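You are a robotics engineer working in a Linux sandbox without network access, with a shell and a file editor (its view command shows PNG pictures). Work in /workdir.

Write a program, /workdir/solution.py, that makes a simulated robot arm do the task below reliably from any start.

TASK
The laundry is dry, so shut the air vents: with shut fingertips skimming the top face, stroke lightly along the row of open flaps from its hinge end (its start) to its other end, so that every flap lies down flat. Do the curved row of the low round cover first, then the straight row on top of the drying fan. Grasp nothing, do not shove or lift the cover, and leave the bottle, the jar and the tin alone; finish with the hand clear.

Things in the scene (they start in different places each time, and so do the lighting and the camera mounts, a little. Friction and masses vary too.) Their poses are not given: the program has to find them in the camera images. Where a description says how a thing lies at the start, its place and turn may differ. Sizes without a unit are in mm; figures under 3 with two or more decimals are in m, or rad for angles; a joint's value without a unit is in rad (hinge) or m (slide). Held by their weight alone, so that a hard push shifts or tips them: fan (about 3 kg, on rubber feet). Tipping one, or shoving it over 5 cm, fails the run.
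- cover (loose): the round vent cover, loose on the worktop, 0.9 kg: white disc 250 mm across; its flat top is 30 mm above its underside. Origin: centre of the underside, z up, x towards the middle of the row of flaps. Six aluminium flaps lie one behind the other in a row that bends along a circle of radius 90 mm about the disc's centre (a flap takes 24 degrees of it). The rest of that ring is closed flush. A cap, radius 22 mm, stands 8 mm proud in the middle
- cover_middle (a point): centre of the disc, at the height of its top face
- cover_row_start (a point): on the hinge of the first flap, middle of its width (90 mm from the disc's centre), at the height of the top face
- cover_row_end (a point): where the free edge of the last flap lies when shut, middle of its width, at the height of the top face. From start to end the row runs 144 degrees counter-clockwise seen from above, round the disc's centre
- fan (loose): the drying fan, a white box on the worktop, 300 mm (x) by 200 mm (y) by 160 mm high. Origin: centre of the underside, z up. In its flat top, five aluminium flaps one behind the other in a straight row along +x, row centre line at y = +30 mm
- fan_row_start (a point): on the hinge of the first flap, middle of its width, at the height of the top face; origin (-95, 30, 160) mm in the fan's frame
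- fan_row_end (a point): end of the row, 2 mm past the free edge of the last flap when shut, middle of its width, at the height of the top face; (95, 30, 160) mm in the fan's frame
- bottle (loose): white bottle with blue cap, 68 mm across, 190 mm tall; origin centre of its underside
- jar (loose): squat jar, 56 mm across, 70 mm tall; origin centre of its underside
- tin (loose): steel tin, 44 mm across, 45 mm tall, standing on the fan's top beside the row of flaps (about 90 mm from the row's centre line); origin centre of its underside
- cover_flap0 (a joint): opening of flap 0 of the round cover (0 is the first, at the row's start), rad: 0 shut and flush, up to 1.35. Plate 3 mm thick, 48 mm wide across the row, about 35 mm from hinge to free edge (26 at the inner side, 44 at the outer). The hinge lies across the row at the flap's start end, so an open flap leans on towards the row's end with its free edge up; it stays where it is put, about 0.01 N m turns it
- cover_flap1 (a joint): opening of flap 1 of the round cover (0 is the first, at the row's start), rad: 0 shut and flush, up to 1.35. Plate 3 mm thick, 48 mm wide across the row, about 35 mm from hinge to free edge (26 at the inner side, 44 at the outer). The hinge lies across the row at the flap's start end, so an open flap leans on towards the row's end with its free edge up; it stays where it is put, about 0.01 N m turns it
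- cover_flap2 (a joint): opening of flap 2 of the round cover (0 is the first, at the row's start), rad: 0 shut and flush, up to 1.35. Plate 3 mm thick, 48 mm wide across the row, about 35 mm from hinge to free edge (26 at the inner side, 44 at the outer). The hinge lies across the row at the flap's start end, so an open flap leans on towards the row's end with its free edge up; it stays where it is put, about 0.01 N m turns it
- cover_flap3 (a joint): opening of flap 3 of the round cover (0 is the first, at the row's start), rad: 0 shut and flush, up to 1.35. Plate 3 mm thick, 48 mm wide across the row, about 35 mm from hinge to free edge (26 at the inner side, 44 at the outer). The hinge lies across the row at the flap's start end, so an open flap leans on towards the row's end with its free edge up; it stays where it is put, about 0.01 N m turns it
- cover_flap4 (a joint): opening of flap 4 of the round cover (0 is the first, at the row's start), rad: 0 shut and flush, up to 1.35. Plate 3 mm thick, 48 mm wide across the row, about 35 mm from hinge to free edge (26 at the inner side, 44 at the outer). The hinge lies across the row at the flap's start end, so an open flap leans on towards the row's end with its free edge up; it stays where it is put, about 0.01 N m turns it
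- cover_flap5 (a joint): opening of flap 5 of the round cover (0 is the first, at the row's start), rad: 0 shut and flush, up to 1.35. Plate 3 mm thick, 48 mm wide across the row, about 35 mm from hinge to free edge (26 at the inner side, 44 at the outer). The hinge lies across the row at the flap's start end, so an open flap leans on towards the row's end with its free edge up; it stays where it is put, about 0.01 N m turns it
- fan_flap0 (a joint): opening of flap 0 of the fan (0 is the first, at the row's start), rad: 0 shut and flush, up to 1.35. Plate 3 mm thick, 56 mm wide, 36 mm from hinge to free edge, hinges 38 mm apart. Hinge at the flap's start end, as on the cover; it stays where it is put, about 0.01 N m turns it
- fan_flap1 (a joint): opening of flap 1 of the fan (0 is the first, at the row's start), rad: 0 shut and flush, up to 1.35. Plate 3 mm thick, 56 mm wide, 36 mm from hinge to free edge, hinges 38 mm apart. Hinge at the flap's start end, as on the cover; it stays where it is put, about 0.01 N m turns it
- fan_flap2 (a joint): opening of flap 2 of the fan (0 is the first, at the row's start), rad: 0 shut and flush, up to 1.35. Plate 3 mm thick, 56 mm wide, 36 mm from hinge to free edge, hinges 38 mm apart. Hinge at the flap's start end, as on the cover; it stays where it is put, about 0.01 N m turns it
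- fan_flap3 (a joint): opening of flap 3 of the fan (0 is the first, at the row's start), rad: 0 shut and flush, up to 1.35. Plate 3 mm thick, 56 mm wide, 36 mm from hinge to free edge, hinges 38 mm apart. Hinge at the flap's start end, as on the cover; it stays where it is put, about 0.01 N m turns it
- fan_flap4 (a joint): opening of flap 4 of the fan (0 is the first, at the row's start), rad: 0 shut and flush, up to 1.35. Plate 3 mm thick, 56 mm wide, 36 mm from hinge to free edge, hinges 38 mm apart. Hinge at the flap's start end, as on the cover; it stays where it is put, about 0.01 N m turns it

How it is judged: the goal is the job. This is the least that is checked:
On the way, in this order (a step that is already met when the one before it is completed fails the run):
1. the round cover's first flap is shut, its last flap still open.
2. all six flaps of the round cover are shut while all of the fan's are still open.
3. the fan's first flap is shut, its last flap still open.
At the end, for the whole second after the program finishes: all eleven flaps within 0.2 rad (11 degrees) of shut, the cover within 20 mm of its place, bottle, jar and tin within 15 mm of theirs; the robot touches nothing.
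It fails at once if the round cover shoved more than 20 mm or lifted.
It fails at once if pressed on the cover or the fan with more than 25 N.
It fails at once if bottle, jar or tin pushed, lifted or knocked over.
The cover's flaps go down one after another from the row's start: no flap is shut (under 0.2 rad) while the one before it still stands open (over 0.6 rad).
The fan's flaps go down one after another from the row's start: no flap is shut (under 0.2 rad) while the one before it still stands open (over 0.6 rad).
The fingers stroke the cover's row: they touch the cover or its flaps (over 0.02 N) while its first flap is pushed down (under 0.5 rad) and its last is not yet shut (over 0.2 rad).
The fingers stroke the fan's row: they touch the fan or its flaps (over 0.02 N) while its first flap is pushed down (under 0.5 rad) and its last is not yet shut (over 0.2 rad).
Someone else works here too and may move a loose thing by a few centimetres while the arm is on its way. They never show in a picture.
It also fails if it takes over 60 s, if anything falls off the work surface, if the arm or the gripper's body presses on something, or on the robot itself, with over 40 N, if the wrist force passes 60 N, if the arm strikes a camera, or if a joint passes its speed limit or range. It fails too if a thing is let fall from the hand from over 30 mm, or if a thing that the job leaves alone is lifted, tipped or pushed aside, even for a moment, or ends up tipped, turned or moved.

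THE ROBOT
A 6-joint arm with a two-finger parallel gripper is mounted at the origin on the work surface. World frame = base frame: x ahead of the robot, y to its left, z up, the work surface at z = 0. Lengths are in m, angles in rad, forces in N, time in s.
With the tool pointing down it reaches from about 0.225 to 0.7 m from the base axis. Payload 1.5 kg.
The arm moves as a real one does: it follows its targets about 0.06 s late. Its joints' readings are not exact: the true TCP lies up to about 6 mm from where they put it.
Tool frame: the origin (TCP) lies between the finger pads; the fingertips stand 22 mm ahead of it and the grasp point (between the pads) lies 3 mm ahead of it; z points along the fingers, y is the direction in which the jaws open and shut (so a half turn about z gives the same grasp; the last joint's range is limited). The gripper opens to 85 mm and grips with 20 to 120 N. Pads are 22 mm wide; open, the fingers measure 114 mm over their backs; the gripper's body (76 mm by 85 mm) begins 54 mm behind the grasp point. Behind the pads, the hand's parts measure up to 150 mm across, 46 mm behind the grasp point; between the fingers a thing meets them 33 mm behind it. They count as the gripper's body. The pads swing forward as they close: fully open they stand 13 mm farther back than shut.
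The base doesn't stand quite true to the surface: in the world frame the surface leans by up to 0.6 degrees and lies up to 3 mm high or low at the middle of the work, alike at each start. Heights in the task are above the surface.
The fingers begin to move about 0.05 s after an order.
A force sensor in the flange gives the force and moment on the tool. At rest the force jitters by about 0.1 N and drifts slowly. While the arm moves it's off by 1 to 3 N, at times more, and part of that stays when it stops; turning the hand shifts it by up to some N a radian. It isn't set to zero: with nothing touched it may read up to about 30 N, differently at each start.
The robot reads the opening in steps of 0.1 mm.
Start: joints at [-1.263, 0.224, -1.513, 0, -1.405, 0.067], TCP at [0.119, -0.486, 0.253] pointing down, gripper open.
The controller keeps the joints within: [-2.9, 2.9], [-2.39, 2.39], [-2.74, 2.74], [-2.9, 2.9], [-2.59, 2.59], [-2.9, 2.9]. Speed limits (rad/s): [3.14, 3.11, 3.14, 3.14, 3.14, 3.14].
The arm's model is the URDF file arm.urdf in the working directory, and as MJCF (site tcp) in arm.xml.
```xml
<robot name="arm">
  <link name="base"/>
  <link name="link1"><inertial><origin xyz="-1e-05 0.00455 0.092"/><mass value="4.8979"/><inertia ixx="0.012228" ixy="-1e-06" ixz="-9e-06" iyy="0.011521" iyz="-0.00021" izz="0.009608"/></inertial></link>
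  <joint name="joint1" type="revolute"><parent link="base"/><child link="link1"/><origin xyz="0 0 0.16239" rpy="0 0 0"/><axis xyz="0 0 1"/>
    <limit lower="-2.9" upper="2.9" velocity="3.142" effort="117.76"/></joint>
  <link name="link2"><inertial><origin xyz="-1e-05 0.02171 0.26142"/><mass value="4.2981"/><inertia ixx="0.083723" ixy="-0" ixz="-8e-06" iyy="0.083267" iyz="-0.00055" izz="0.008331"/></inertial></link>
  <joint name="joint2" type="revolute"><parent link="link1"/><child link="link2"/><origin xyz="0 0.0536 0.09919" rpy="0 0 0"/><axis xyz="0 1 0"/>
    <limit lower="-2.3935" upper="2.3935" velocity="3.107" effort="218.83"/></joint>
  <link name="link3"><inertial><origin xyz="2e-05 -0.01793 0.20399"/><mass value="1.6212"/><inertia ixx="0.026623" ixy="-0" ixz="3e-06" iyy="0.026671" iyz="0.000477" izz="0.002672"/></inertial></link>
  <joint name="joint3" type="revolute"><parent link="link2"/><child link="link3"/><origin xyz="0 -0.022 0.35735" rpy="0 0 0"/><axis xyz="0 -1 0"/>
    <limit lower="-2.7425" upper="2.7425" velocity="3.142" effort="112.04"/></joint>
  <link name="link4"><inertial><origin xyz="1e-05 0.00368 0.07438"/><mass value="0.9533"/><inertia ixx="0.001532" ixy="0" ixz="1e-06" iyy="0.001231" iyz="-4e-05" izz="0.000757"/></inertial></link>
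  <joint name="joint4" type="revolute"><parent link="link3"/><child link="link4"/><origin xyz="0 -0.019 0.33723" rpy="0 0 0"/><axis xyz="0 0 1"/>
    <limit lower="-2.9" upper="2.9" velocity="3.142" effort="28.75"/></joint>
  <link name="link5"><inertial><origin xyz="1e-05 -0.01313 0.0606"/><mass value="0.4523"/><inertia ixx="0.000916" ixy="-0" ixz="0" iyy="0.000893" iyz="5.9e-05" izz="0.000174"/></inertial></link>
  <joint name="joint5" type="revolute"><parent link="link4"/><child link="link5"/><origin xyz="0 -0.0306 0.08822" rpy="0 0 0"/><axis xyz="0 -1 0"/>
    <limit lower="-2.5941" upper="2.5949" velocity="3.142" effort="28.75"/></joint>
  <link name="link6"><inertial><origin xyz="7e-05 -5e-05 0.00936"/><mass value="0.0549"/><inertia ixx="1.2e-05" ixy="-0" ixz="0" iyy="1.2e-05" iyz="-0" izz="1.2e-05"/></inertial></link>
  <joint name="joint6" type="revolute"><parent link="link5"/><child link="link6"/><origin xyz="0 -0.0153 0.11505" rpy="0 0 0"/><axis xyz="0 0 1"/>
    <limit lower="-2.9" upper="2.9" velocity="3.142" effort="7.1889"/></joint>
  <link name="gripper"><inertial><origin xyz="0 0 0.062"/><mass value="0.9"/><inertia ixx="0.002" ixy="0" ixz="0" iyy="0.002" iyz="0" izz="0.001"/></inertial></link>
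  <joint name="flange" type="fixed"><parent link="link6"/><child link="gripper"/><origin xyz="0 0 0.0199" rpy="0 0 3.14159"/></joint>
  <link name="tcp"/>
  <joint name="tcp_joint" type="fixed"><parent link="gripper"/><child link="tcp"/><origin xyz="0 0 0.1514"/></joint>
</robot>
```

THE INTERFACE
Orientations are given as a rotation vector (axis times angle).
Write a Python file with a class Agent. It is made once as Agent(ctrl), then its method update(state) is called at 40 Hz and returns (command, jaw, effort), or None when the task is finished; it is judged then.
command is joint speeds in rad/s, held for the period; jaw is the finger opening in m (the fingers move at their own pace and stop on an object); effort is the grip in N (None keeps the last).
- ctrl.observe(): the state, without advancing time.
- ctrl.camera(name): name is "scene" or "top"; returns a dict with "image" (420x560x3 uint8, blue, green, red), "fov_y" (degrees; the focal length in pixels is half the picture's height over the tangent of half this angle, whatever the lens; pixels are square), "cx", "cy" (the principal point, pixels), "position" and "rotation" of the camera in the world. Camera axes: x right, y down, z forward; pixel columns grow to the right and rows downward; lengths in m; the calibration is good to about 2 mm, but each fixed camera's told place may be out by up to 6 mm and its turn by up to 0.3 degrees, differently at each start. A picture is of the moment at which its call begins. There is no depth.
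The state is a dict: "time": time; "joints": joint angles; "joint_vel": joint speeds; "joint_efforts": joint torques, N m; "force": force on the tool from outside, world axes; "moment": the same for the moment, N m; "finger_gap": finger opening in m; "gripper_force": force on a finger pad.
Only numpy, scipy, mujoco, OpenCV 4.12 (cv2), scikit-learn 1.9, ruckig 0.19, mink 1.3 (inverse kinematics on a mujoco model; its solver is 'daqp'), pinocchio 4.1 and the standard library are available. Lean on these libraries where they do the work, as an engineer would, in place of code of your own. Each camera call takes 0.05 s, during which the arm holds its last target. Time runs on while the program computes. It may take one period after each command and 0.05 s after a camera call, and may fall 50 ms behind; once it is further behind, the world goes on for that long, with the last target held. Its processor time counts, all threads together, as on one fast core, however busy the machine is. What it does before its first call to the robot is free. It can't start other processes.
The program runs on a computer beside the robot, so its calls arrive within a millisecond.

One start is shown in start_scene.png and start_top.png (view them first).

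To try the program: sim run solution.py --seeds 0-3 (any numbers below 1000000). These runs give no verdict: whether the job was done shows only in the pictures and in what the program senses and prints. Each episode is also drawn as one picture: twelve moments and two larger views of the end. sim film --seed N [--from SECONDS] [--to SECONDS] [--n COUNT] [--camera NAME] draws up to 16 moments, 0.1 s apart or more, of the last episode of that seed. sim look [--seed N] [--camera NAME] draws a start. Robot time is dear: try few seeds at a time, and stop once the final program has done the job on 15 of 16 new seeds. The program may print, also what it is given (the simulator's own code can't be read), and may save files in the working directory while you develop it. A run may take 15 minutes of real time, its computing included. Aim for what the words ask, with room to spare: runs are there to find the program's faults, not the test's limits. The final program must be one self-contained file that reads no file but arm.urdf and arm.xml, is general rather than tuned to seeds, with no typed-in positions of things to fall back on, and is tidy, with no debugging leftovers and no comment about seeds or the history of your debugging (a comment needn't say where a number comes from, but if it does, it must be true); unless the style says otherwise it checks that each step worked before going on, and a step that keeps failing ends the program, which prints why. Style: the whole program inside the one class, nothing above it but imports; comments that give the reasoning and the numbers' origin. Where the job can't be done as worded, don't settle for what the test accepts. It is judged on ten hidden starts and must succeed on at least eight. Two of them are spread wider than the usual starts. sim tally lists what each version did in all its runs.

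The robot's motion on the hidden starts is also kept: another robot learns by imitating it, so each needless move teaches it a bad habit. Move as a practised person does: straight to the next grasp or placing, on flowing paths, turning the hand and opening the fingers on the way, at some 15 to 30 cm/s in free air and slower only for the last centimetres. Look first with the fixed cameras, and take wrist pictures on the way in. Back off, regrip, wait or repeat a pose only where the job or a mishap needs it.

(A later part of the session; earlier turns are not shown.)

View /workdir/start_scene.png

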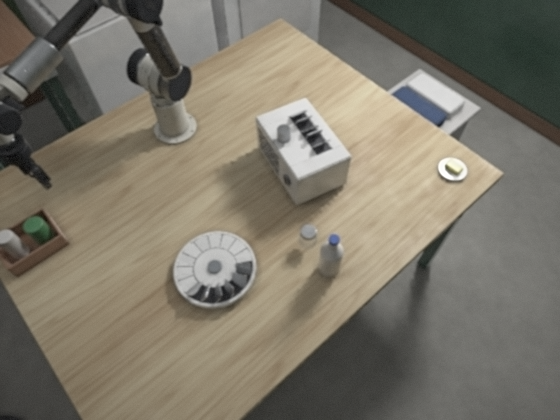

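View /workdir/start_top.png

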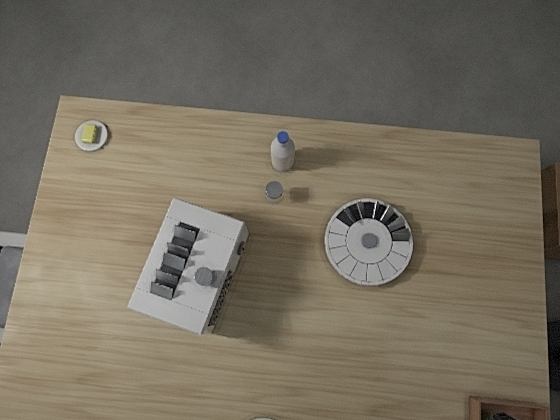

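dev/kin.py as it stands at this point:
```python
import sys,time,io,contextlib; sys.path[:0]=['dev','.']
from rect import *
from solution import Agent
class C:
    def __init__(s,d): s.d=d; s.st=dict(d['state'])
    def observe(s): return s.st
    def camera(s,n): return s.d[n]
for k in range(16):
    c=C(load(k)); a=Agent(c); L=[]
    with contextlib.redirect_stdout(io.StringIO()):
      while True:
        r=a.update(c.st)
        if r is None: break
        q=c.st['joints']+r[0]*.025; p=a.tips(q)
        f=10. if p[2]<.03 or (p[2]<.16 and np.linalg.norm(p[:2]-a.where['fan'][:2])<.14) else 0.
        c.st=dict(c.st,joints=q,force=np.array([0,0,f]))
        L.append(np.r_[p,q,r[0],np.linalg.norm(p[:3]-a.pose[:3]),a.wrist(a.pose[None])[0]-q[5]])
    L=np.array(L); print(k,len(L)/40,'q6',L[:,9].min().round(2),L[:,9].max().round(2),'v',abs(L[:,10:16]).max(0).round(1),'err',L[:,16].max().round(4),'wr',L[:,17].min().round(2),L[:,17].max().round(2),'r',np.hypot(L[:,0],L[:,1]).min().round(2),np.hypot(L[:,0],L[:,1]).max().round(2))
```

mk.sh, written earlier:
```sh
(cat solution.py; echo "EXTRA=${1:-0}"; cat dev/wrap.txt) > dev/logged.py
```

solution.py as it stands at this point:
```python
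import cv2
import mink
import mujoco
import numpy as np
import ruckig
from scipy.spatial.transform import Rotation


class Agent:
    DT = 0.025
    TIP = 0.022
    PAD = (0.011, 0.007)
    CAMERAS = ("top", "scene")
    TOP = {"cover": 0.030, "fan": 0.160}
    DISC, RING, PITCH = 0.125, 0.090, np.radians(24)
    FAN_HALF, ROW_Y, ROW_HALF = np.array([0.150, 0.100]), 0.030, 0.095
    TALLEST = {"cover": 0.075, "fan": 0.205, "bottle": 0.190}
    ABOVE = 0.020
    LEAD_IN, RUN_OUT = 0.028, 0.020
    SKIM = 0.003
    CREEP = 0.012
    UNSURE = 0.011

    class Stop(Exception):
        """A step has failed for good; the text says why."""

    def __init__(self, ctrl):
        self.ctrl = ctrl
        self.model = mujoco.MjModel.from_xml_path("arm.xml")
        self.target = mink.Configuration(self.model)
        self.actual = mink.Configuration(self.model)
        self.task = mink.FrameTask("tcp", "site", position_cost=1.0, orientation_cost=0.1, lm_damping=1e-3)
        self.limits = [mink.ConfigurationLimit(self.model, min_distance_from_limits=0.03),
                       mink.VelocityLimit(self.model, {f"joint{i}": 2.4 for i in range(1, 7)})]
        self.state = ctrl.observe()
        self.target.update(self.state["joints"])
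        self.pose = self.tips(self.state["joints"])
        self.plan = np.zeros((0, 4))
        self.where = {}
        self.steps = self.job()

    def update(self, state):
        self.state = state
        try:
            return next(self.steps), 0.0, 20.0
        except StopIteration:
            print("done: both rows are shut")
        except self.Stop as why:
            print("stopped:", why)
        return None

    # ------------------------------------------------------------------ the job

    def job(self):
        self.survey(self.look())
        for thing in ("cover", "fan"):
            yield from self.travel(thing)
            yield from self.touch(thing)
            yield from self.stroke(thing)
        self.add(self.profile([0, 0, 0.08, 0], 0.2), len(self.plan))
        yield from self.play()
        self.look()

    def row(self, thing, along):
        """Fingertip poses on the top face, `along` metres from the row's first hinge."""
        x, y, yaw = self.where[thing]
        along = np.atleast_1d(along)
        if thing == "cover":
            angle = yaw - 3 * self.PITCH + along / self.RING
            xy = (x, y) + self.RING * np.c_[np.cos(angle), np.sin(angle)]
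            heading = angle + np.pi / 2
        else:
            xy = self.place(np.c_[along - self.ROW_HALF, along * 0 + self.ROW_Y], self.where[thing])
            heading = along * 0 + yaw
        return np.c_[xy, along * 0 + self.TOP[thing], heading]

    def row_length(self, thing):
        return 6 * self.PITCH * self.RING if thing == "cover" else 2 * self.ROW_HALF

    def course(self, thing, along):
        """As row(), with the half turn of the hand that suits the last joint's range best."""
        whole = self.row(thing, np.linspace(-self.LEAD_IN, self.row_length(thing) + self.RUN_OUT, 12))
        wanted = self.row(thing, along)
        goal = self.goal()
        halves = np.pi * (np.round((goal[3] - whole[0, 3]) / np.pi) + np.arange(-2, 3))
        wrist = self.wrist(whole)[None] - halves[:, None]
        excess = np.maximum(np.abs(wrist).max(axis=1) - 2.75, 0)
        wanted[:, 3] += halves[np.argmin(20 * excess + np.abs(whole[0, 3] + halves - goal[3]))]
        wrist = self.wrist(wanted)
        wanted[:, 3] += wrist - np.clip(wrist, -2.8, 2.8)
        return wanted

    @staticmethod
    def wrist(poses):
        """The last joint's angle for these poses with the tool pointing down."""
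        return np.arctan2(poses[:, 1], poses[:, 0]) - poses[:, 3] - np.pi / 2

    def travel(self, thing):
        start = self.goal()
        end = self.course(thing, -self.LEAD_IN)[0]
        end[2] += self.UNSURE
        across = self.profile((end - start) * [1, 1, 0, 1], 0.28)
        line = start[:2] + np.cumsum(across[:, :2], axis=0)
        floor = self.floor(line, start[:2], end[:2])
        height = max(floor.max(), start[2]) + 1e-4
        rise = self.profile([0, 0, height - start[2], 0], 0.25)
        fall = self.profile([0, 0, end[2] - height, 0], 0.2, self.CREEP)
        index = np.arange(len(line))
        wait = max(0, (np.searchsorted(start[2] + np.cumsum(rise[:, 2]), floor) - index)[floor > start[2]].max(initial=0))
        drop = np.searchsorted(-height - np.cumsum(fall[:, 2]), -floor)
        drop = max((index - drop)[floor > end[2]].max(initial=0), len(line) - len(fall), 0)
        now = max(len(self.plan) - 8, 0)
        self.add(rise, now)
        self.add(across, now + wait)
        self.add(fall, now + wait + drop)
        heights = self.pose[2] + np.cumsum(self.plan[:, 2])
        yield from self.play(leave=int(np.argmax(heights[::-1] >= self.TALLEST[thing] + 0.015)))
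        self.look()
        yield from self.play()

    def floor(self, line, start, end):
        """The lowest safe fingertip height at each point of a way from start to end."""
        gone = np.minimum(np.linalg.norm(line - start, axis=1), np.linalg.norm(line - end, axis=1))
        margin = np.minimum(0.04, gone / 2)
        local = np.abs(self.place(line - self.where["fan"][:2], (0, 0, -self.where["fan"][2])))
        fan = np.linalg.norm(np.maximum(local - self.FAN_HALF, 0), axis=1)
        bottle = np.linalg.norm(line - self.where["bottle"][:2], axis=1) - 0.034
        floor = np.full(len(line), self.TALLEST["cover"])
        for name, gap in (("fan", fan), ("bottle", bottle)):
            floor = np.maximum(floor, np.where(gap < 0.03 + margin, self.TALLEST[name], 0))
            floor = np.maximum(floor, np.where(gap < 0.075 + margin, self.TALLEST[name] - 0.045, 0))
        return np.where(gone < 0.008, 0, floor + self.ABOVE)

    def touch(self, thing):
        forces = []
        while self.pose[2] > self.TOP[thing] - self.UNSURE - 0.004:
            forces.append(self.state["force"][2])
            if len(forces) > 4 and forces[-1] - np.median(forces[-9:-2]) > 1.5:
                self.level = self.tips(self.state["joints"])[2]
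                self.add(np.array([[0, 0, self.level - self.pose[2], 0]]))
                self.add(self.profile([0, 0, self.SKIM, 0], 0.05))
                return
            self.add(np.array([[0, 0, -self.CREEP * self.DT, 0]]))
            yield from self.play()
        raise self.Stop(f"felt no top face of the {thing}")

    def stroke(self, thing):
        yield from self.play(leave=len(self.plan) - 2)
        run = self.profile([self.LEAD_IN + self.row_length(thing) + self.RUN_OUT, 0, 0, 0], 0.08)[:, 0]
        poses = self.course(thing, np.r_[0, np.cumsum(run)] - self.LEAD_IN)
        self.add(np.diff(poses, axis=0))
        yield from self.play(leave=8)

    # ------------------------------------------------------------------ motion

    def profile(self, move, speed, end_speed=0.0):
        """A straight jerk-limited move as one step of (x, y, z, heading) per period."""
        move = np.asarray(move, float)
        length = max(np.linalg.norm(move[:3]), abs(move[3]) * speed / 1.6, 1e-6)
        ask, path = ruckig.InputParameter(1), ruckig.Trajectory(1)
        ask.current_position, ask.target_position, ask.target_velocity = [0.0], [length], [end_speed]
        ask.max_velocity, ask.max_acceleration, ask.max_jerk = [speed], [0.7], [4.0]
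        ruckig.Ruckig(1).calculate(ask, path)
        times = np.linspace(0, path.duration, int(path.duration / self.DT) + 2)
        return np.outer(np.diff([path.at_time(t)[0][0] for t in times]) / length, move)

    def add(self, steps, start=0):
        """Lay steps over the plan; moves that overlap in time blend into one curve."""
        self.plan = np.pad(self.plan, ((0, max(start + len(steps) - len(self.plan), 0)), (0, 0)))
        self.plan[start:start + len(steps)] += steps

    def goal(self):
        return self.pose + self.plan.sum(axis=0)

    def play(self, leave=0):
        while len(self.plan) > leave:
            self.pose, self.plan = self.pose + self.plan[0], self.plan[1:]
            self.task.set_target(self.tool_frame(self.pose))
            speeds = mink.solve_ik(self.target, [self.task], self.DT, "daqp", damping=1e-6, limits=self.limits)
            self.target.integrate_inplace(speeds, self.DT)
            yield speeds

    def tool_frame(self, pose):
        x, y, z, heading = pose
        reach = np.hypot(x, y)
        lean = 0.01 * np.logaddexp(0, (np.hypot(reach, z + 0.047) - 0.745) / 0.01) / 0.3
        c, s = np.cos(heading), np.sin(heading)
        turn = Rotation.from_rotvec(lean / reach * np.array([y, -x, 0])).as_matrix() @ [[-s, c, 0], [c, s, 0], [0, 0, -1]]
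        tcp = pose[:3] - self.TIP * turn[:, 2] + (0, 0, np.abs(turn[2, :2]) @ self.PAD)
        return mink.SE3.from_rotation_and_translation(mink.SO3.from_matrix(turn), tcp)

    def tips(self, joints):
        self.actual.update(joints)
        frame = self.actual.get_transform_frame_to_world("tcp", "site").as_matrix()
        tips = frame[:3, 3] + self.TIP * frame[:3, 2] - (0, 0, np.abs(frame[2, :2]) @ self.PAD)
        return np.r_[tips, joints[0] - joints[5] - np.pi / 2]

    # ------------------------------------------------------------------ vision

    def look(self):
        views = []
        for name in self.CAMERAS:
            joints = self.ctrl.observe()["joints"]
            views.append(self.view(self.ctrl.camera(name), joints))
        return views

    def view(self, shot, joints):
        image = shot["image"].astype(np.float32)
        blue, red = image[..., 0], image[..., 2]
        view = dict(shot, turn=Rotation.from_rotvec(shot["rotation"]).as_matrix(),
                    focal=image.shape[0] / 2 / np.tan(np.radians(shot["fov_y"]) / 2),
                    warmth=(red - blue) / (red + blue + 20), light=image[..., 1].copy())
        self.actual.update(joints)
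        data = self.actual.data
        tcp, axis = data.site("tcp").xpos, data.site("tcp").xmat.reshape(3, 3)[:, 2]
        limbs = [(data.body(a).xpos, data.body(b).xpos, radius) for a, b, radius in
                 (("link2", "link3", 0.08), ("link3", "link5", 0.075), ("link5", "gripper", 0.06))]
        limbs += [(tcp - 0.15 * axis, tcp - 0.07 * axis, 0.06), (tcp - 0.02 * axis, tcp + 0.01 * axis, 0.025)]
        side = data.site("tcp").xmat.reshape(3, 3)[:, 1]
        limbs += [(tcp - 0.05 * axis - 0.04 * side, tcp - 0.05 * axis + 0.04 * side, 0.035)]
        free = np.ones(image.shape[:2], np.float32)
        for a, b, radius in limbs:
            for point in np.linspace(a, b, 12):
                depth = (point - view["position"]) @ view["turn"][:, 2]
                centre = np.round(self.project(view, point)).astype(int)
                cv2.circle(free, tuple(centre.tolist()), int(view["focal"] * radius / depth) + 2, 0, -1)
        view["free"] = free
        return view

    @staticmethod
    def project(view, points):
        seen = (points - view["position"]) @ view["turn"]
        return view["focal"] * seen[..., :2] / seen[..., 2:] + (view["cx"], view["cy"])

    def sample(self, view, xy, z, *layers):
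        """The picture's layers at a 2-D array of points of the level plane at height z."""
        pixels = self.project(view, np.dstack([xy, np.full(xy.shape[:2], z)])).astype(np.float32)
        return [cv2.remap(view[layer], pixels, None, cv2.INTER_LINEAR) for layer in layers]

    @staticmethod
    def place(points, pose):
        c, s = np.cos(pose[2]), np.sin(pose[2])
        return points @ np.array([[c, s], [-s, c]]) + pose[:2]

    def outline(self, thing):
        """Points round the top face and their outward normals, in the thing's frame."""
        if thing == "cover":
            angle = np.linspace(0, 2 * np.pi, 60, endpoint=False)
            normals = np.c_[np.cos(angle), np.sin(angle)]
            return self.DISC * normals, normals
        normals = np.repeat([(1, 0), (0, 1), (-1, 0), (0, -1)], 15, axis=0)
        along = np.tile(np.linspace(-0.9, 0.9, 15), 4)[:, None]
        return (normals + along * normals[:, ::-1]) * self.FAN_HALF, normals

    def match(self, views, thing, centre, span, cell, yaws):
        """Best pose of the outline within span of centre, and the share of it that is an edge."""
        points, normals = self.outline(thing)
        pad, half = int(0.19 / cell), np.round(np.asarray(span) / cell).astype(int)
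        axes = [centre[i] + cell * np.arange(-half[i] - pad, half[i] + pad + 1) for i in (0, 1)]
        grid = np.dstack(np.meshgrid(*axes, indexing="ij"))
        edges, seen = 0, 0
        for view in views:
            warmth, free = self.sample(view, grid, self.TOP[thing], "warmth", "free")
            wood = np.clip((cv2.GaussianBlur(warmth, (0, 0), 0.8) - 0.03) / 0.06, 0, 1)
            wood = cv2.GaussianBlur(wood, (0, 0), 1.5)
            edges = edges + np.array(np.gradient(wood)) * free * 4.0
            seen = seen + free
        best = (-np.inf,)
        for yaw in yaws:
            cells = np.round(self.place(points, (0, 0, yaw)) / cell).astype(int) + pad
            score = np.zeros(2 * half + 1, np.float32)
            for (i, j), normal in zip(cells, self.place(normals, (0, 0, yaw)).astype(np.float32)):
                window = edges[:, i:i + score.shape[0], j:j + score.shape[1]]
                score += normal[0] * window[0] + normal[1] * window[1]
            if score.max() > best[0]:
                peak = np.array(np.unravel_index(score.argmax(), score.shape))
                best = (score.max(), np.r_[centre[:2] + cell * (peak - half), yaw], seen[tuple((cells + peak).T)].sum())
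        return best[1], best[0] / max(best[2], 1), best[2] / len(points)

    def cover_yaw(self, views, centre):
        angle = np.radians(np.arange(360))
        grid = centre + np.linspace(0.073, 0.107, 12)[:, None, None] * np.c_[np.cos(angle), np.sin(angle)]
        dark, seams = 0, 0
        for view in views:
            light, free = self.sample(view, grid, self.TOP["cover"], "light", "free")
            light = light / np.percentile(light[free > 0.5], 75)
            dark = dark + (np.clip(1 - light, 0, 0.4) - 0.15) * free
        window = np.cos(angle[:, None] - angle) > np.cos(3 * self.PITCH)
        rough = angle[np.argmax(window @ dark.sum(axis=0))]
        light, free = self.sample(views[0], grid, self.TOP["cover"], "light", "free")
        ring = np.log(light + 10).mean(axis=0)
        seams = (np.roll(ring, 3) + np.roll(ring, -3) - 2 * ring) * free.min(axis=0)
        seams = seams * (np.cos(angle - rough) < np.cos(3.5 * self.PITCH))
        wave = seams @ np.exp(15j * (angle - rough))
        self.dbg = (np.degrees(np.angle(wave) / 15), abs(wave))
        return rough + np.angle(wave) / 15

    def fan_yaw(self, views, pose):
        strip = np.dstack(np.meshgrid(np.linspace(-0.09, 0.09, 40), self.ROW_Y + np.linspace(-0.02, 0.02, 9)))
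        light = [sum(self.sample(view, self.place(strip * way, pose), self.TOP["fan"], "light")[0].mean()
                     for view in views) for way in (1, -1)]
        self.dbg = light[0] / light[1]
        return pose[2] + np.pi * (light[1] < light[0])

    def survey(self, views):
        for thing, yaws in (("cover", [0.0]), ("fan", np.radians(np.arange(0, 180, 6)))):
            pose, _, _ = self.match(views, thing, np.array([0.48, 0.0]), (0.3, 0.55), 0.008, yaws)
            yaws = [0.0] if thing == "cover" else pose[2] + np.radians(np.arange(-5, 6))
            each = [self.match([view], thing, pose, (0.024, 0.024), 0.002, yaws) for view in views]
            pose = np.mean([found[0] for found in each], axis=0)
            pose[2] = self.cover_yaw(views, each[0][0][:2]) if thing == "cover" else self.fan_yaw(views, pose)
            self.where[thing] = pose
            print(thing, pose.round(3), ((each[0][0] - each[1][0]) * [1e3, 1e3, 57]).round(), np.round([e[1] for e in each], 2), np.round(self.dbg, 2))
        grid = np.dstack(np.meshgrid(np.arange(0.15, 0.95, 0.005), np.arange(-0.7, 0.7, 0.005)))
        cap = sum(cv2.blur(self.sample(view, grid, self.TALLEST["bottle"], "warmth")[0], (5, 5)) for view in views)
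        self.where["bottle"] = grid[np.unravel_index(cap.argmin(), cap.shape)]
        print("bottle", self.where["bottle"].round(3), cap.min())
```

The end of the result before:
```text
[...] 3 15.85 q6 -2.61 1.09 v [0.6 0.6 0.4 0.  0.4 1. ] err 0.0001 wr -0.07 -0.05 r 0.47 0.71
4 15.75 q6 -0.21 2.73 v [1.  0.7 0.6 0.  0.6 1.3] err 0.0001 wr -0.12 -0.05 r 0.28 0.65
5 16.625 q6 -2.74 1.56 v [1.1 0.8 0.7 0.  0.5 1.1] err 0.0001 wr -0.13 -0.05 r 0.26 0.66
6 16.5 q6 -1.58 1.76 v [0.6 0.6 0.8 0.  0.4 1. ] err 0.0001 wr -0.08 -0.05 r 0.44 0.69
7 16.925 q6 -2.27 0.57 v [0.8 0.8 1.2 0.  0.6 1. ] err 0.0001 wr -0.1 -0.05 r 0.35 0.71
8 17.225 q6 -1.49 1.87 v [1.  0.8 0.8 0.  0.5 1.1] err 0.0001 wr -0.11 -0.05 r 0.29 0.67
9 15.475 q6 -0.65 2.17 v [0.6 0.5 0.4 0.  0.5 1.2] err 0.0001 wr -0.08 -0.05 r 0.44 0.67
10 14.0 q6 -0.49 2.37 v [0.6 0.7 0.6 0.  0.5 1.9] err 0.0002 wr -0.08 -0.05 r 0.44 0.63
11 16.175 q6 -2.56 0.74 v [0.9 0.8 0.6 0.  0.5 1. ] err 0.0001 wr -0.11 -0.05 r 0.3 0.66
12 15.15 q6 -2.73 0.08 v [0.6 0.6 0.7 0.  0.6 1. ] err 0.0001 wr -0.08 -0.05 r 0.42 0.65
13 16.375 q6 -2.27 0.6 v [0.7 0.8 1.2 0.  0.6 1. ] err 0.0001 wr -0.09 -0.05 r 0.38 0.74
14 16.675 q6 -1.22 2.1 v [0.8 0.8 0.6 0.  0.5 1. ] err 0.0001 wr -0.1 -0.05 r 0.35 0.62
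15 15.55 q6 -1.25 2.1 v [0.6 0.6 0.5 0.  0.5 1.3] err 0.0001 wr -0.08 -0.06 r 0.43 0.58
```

```bash
cd /workdir; python3 - <<'E'
s=open('solution.py').read()
s=s.replace("return np.arctan2(poses[:, 1], poses[:, 0]) - poses[:, 3] - np.pi / 2","""x, y, _, heading = poses.T
        return np.arctan2(y, x) + np.arcsin(0.0333 / np.hypot(x, y)) - heading - np.pi / 2""")
open('solution.py','w').write(s)
E
python3 dev/kin.py | head -3; sh dev/mk.sh; sim run dev/logged.py --seeds 0-1; ls pics
```

```text
0 15.125 q6 -2.75 1.33 v [0.6 0.6 0.3 0.  0.4 1. ] err 0.0001 wr -0.0 0.0 r 0.46 0.63
1 16.35 q6 -1.0 2.01 v [0.8 0.7 0.5 0.  0.4 0.9] err 0.0001 wr -0.0 0.0 r 0.35 0.7
2 15.8 q6 -2.62 0.59 v [0.6 0.5 0.6 0.  0.4 1. ] err 0.0001 wr -0.0 0.0 r 0.45 0.75
seed 0: ran (16.85 s)
  peaks (forces smoothed over 0.04 s; joint_speed as a share of its limit): {'wrist_N': 12.05, 'joint_speed': 0.32}
  printed:
    cover [ 0.525 -0.272  3.109] [10.  0.  0.] [0.89 0.59] [-1.89  2.72]
    fan [0.545 0.2   1.414] [ 6. -4.  0.] [0.78 0.48] 0.53
    bottle [ 0.78  -0.055] -0.37426186
    done: both rows are shut
    log 0
seed 1: ran (18.25 s)
  peaks (forces smoothed over 0.04 s; joint_speed as a share of its limit): {'wrist_N': 11.56, 'joint_speed': 0.28}
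  printed:
    cover [0.529 0.313 6.294] [-10.  10.   0.] [0.85 0.67] [2.59 2.81]
    fan [ 0.52  -0.192  5.358] [-12.  12.   0.] [0.77 0.5 ] 2.31
    bottle [0.78  0.055] -0.29561424
    done: both rows are shut
    log 1
seed 0 drawn, picture: /workdir/pics/film_18_0.png
seed 1 drawn, picture: /workdir/pics/film_18_1.png
2 run
film_18_0.png
film_18_1.png
look_1.png
```

View /workdir/pics/film_18_0.png

```bash
cd /workdir; cat > dev/plot.py <<'E'
import sys,pickle,cv2,numpy as np
def panel(t,ys,lo,hi,name,W=1900,H=230):
    im=np.full((H,W,3),255,np.uint8)
    for s in range(int(t[-1])+1):
        x=int(s/t[-1]*(W-1)); cv2.line(im,(x,0),(x,H),(225,)*3); cv2.putText(im,str(s),(x,H-3),0,.4,(0,0,0))
    for v in np.linspace(lo,hi,5):
        y=int((hi-v)/(hi-lo)*(H-1)); cv2.line(im,(0,y),(W,y),(200,)*3); cv2.putText(im,'%.3g'%v,(0,y+12),0,.4,(0,0,0))
    for y,c in zip(ys,[(0,0,255),(0,160,0),(255,0,0),(0,0,0)]):
        cv2.polylines(im,[np.c_[t/t[-1]*(W-1),np.clip((hi-y)/(hi-lo),-1,2)*(H-1)].astype(np.int32)],False,c,1,cv2.LINE_AA)
    cv2.putText(im,name,(60,15),0,.5,(0,0,0)); return im
out=[]
for k in sys.argv[1:]:
    L,S=pickle.load(open('dev/logs/%03d.pkl'%int(k),'rb'))
    g=lambda n:np.array([l[n] for l in L]); t=g('time'); F=g('force'); F=F-F[0]; tp=g('tips'); p=g('pose')
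    top=np.where(p[:,2]>.12,.16,.03)
    v=np.linalg.norm(np.gradient(tp[:,:3],t,axis=0),axis=1)
    out+=[panel(t,F.T,-8,8,k+' force'),panel(t,[(tp[:,2]-top)*1e3,(p[:,2]-top)*1e3],-8,12,'z mm meas/cmd'),panel(t,[v,tp[:,2]],0,.4,'speed, z')]
    print(k,'cpu',np.sort(g('cpu'))[::-1][:6].round(3),'med',np.median(g('cpu')).round(4),'gaps',[(round(a,2),round(b,3)) for a,b in zip(t,np.diff(t)) if b>.026][:12],'drift',(L[-1]['qt']-L[-1]['joints']).round(4))
cv2.imwrite('dev/p.png',np.vstack(out))
E
python3 dev/plot.py 0 1
```

View /workdir/dev/p.png

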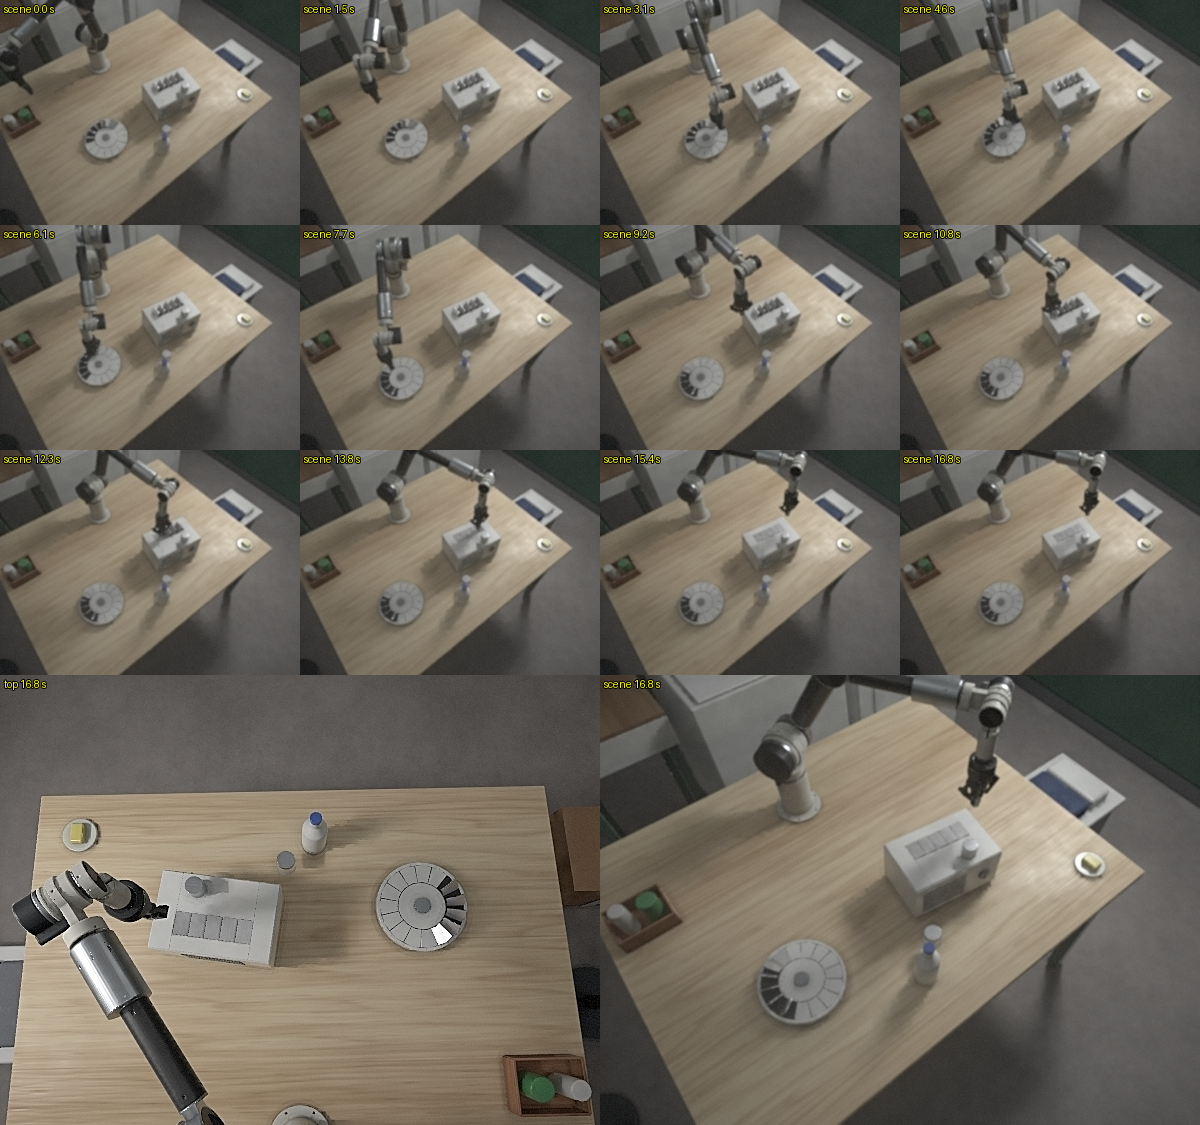

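```text
0 cpu [0.129 0.026 0.023 0.022 0.003 0.002] med 0.0 gaps [(np.float64(0.0), np.float64(0.125)), (np.float64(2.25), np.float64(0.125)), (np.float64(9.57), np.float64(0.125))] drift [-0.0007 -0.001  -0.0011 -0.0002 -0.0003 -0.0001]
1 cpu [0.125 0.026 0.021 0.02  0.002 0.002] med 0.0 gaps [(np.float64(0.0), np.float64(0.125)), (np.float64(3.35), np.float64(0.125)), (np.float64(11.08), np.float64(0.125))] drift [ 0.0008 -0.0009 -0.0011  0.0006 -0.0002  0.0002]
```

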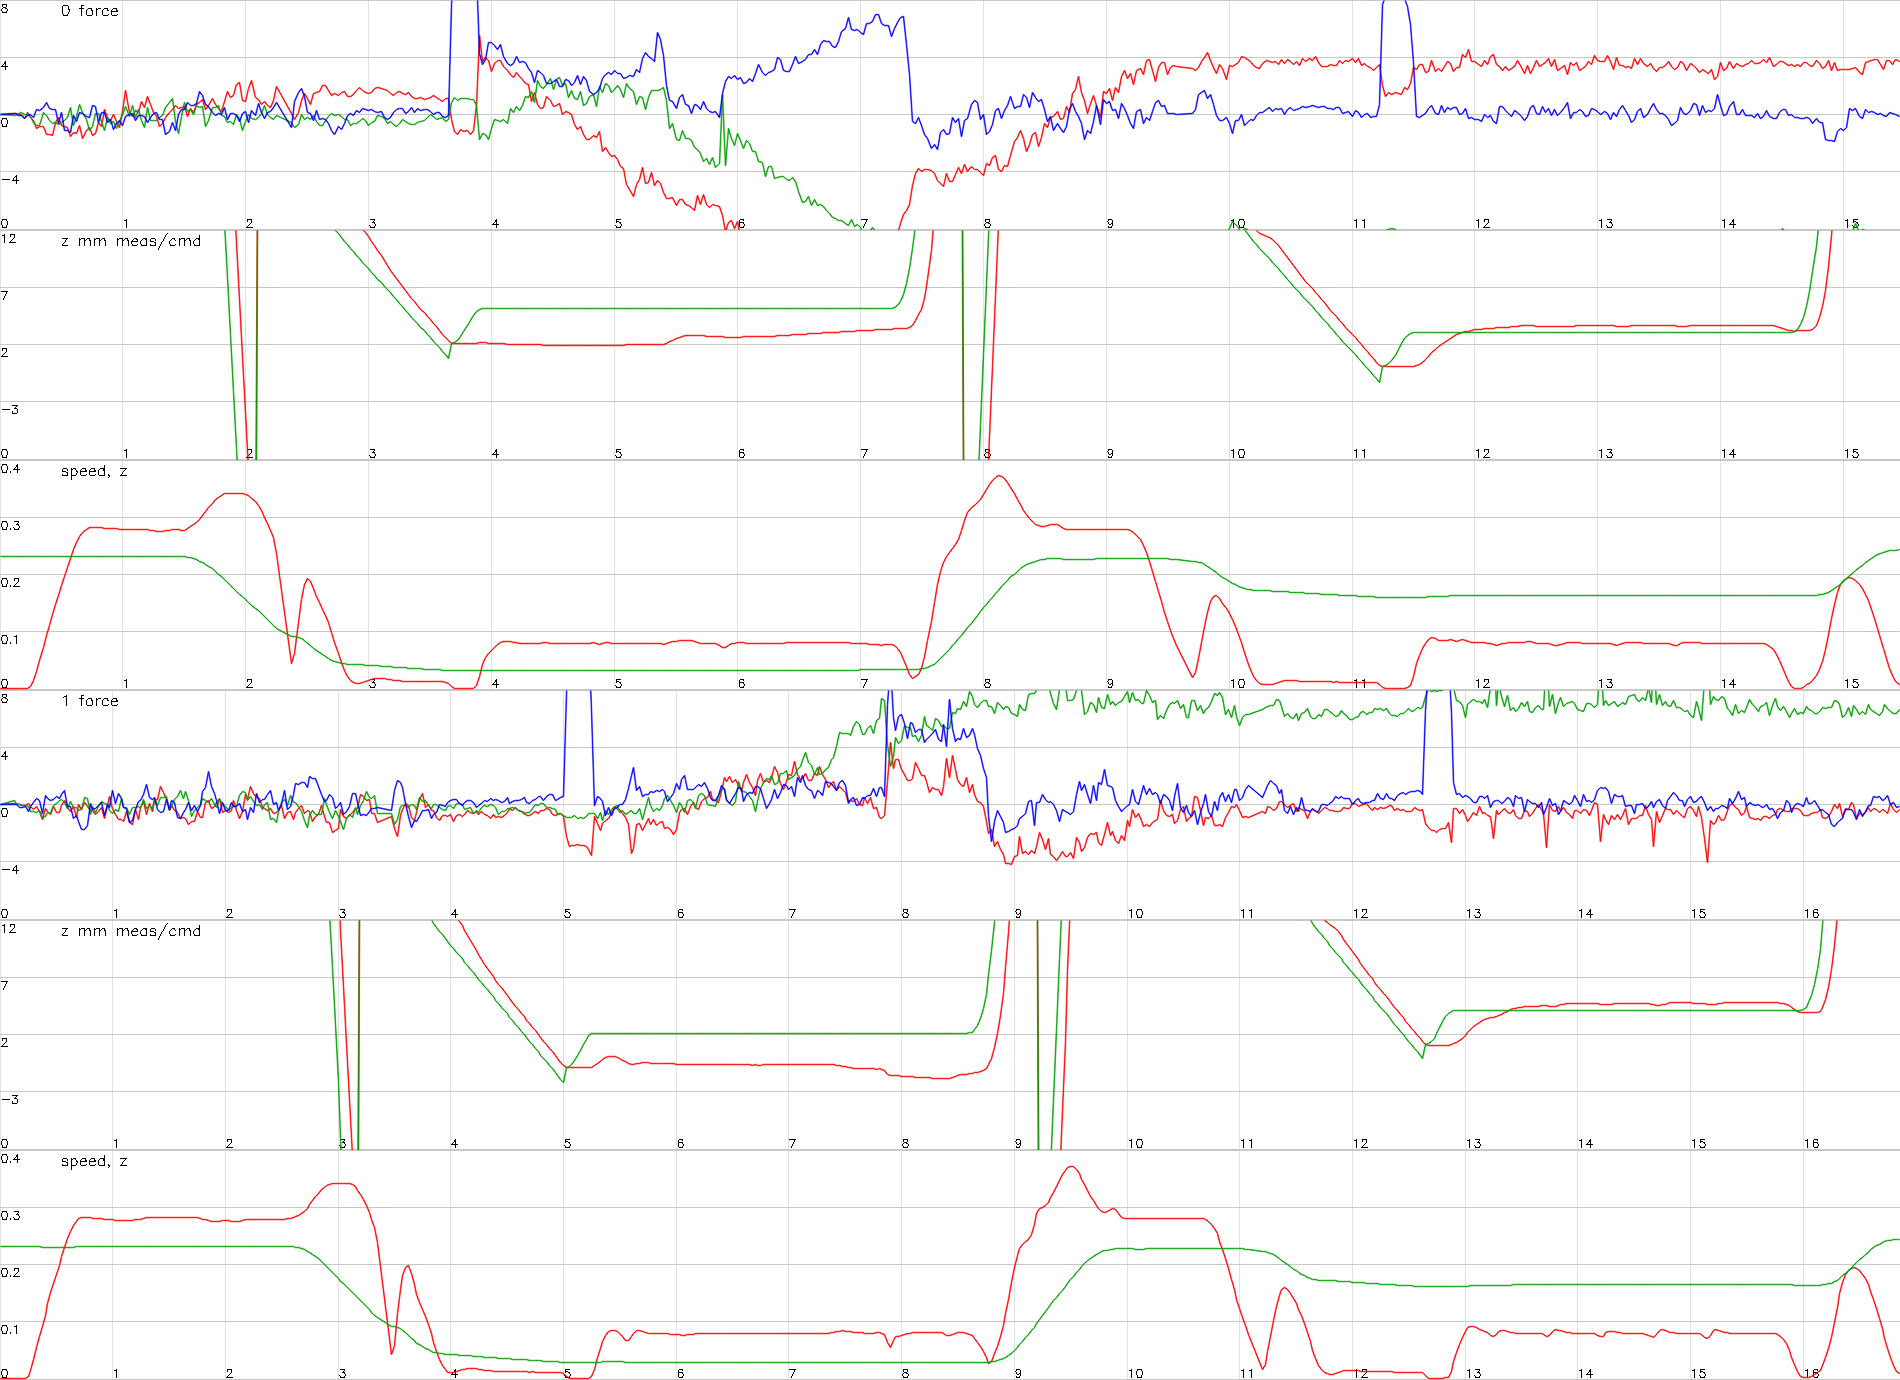

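```bash
cd /workdir; cat > dev/plotj.py <<'E'
import sys; a=sys.argv[1:]; sys.argv=sys.argv[:1]
exec(open('dev/plot.py').read().split('out=[]')[0])
out=[]
for k in a:
    L,S=pickle.load(open('dev/logs/%03d.pkl'%int(k),'rb')); L=L[:-1]
    g=lambda n:np.array([l[n] for l in L]); t=g('time'); q=g('joints'); qt=g('qt'); c=g('cmd')
    tt=np.c_[t,t+.025].ravel(); qq=np.stack([qt-c*.025,qt],1).reshape(-1,6)
    for lag in (.04,.05,.06,.07,.08,.09):
        e=np.array([q[:,j]-np.interp(t-lag,tt,qq[:,j]) for j in range(6)]); print(lag,(e.std(1)*1e3).round(2))
    e=np.array([q[:,j]-np.interp(t-.06,tt,qq[:,j]) for j in range(6)])*1e3
    out+=[panel(t,e[:3],-8,8,'err mrad 123'),panel(t,c.T[:3],-.4,.4,'cmd 123'),panel(t,e[3:],-8,8,'err 456'),panel(t,(g('joint_efforts')-g('joint_efforts')[0]).T[:3],-40,40,'tau')]
cv2.imwrite('dev/p.png',np.vstack(out))
E
python3 dev/plotj.py 0 1
```

View /workdir/dev/p.png

```text
0.04 [5.94 6.24 6.55 0.58 4.43 8.94]
0.05 [4.04 4.69 5.27 0.58 3.49 3.89]
0.06 [2.66 3.4  4.2  0.58 2.96 1.61]
0.07 [2.75 2.75 3.52 0.58 3.05 6.51]
0.08 [ 4.21  3.15  3.5   0.58  3.71 11.59]
0.09 [ 6.13  4.32  4.13  0.58  4.69 16.69]
0.04 [6.91 7.38 7.78 1.07 4.89 8.2 ]
0.05 [4.26 5.25 5.77 1.07 4.08 3.66]
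0.06 [2.36 3.67 4.24 1.07 3.59 1.58]
0.07 [3.17 3.44 3.8  1.07 3.53 5.89]
0.08 [ 5.62  4.79  4.79  1.07  3.93 10.48]
0.09 [ 8.37  6.82  6.58  1.07  4.66 15.09]
```

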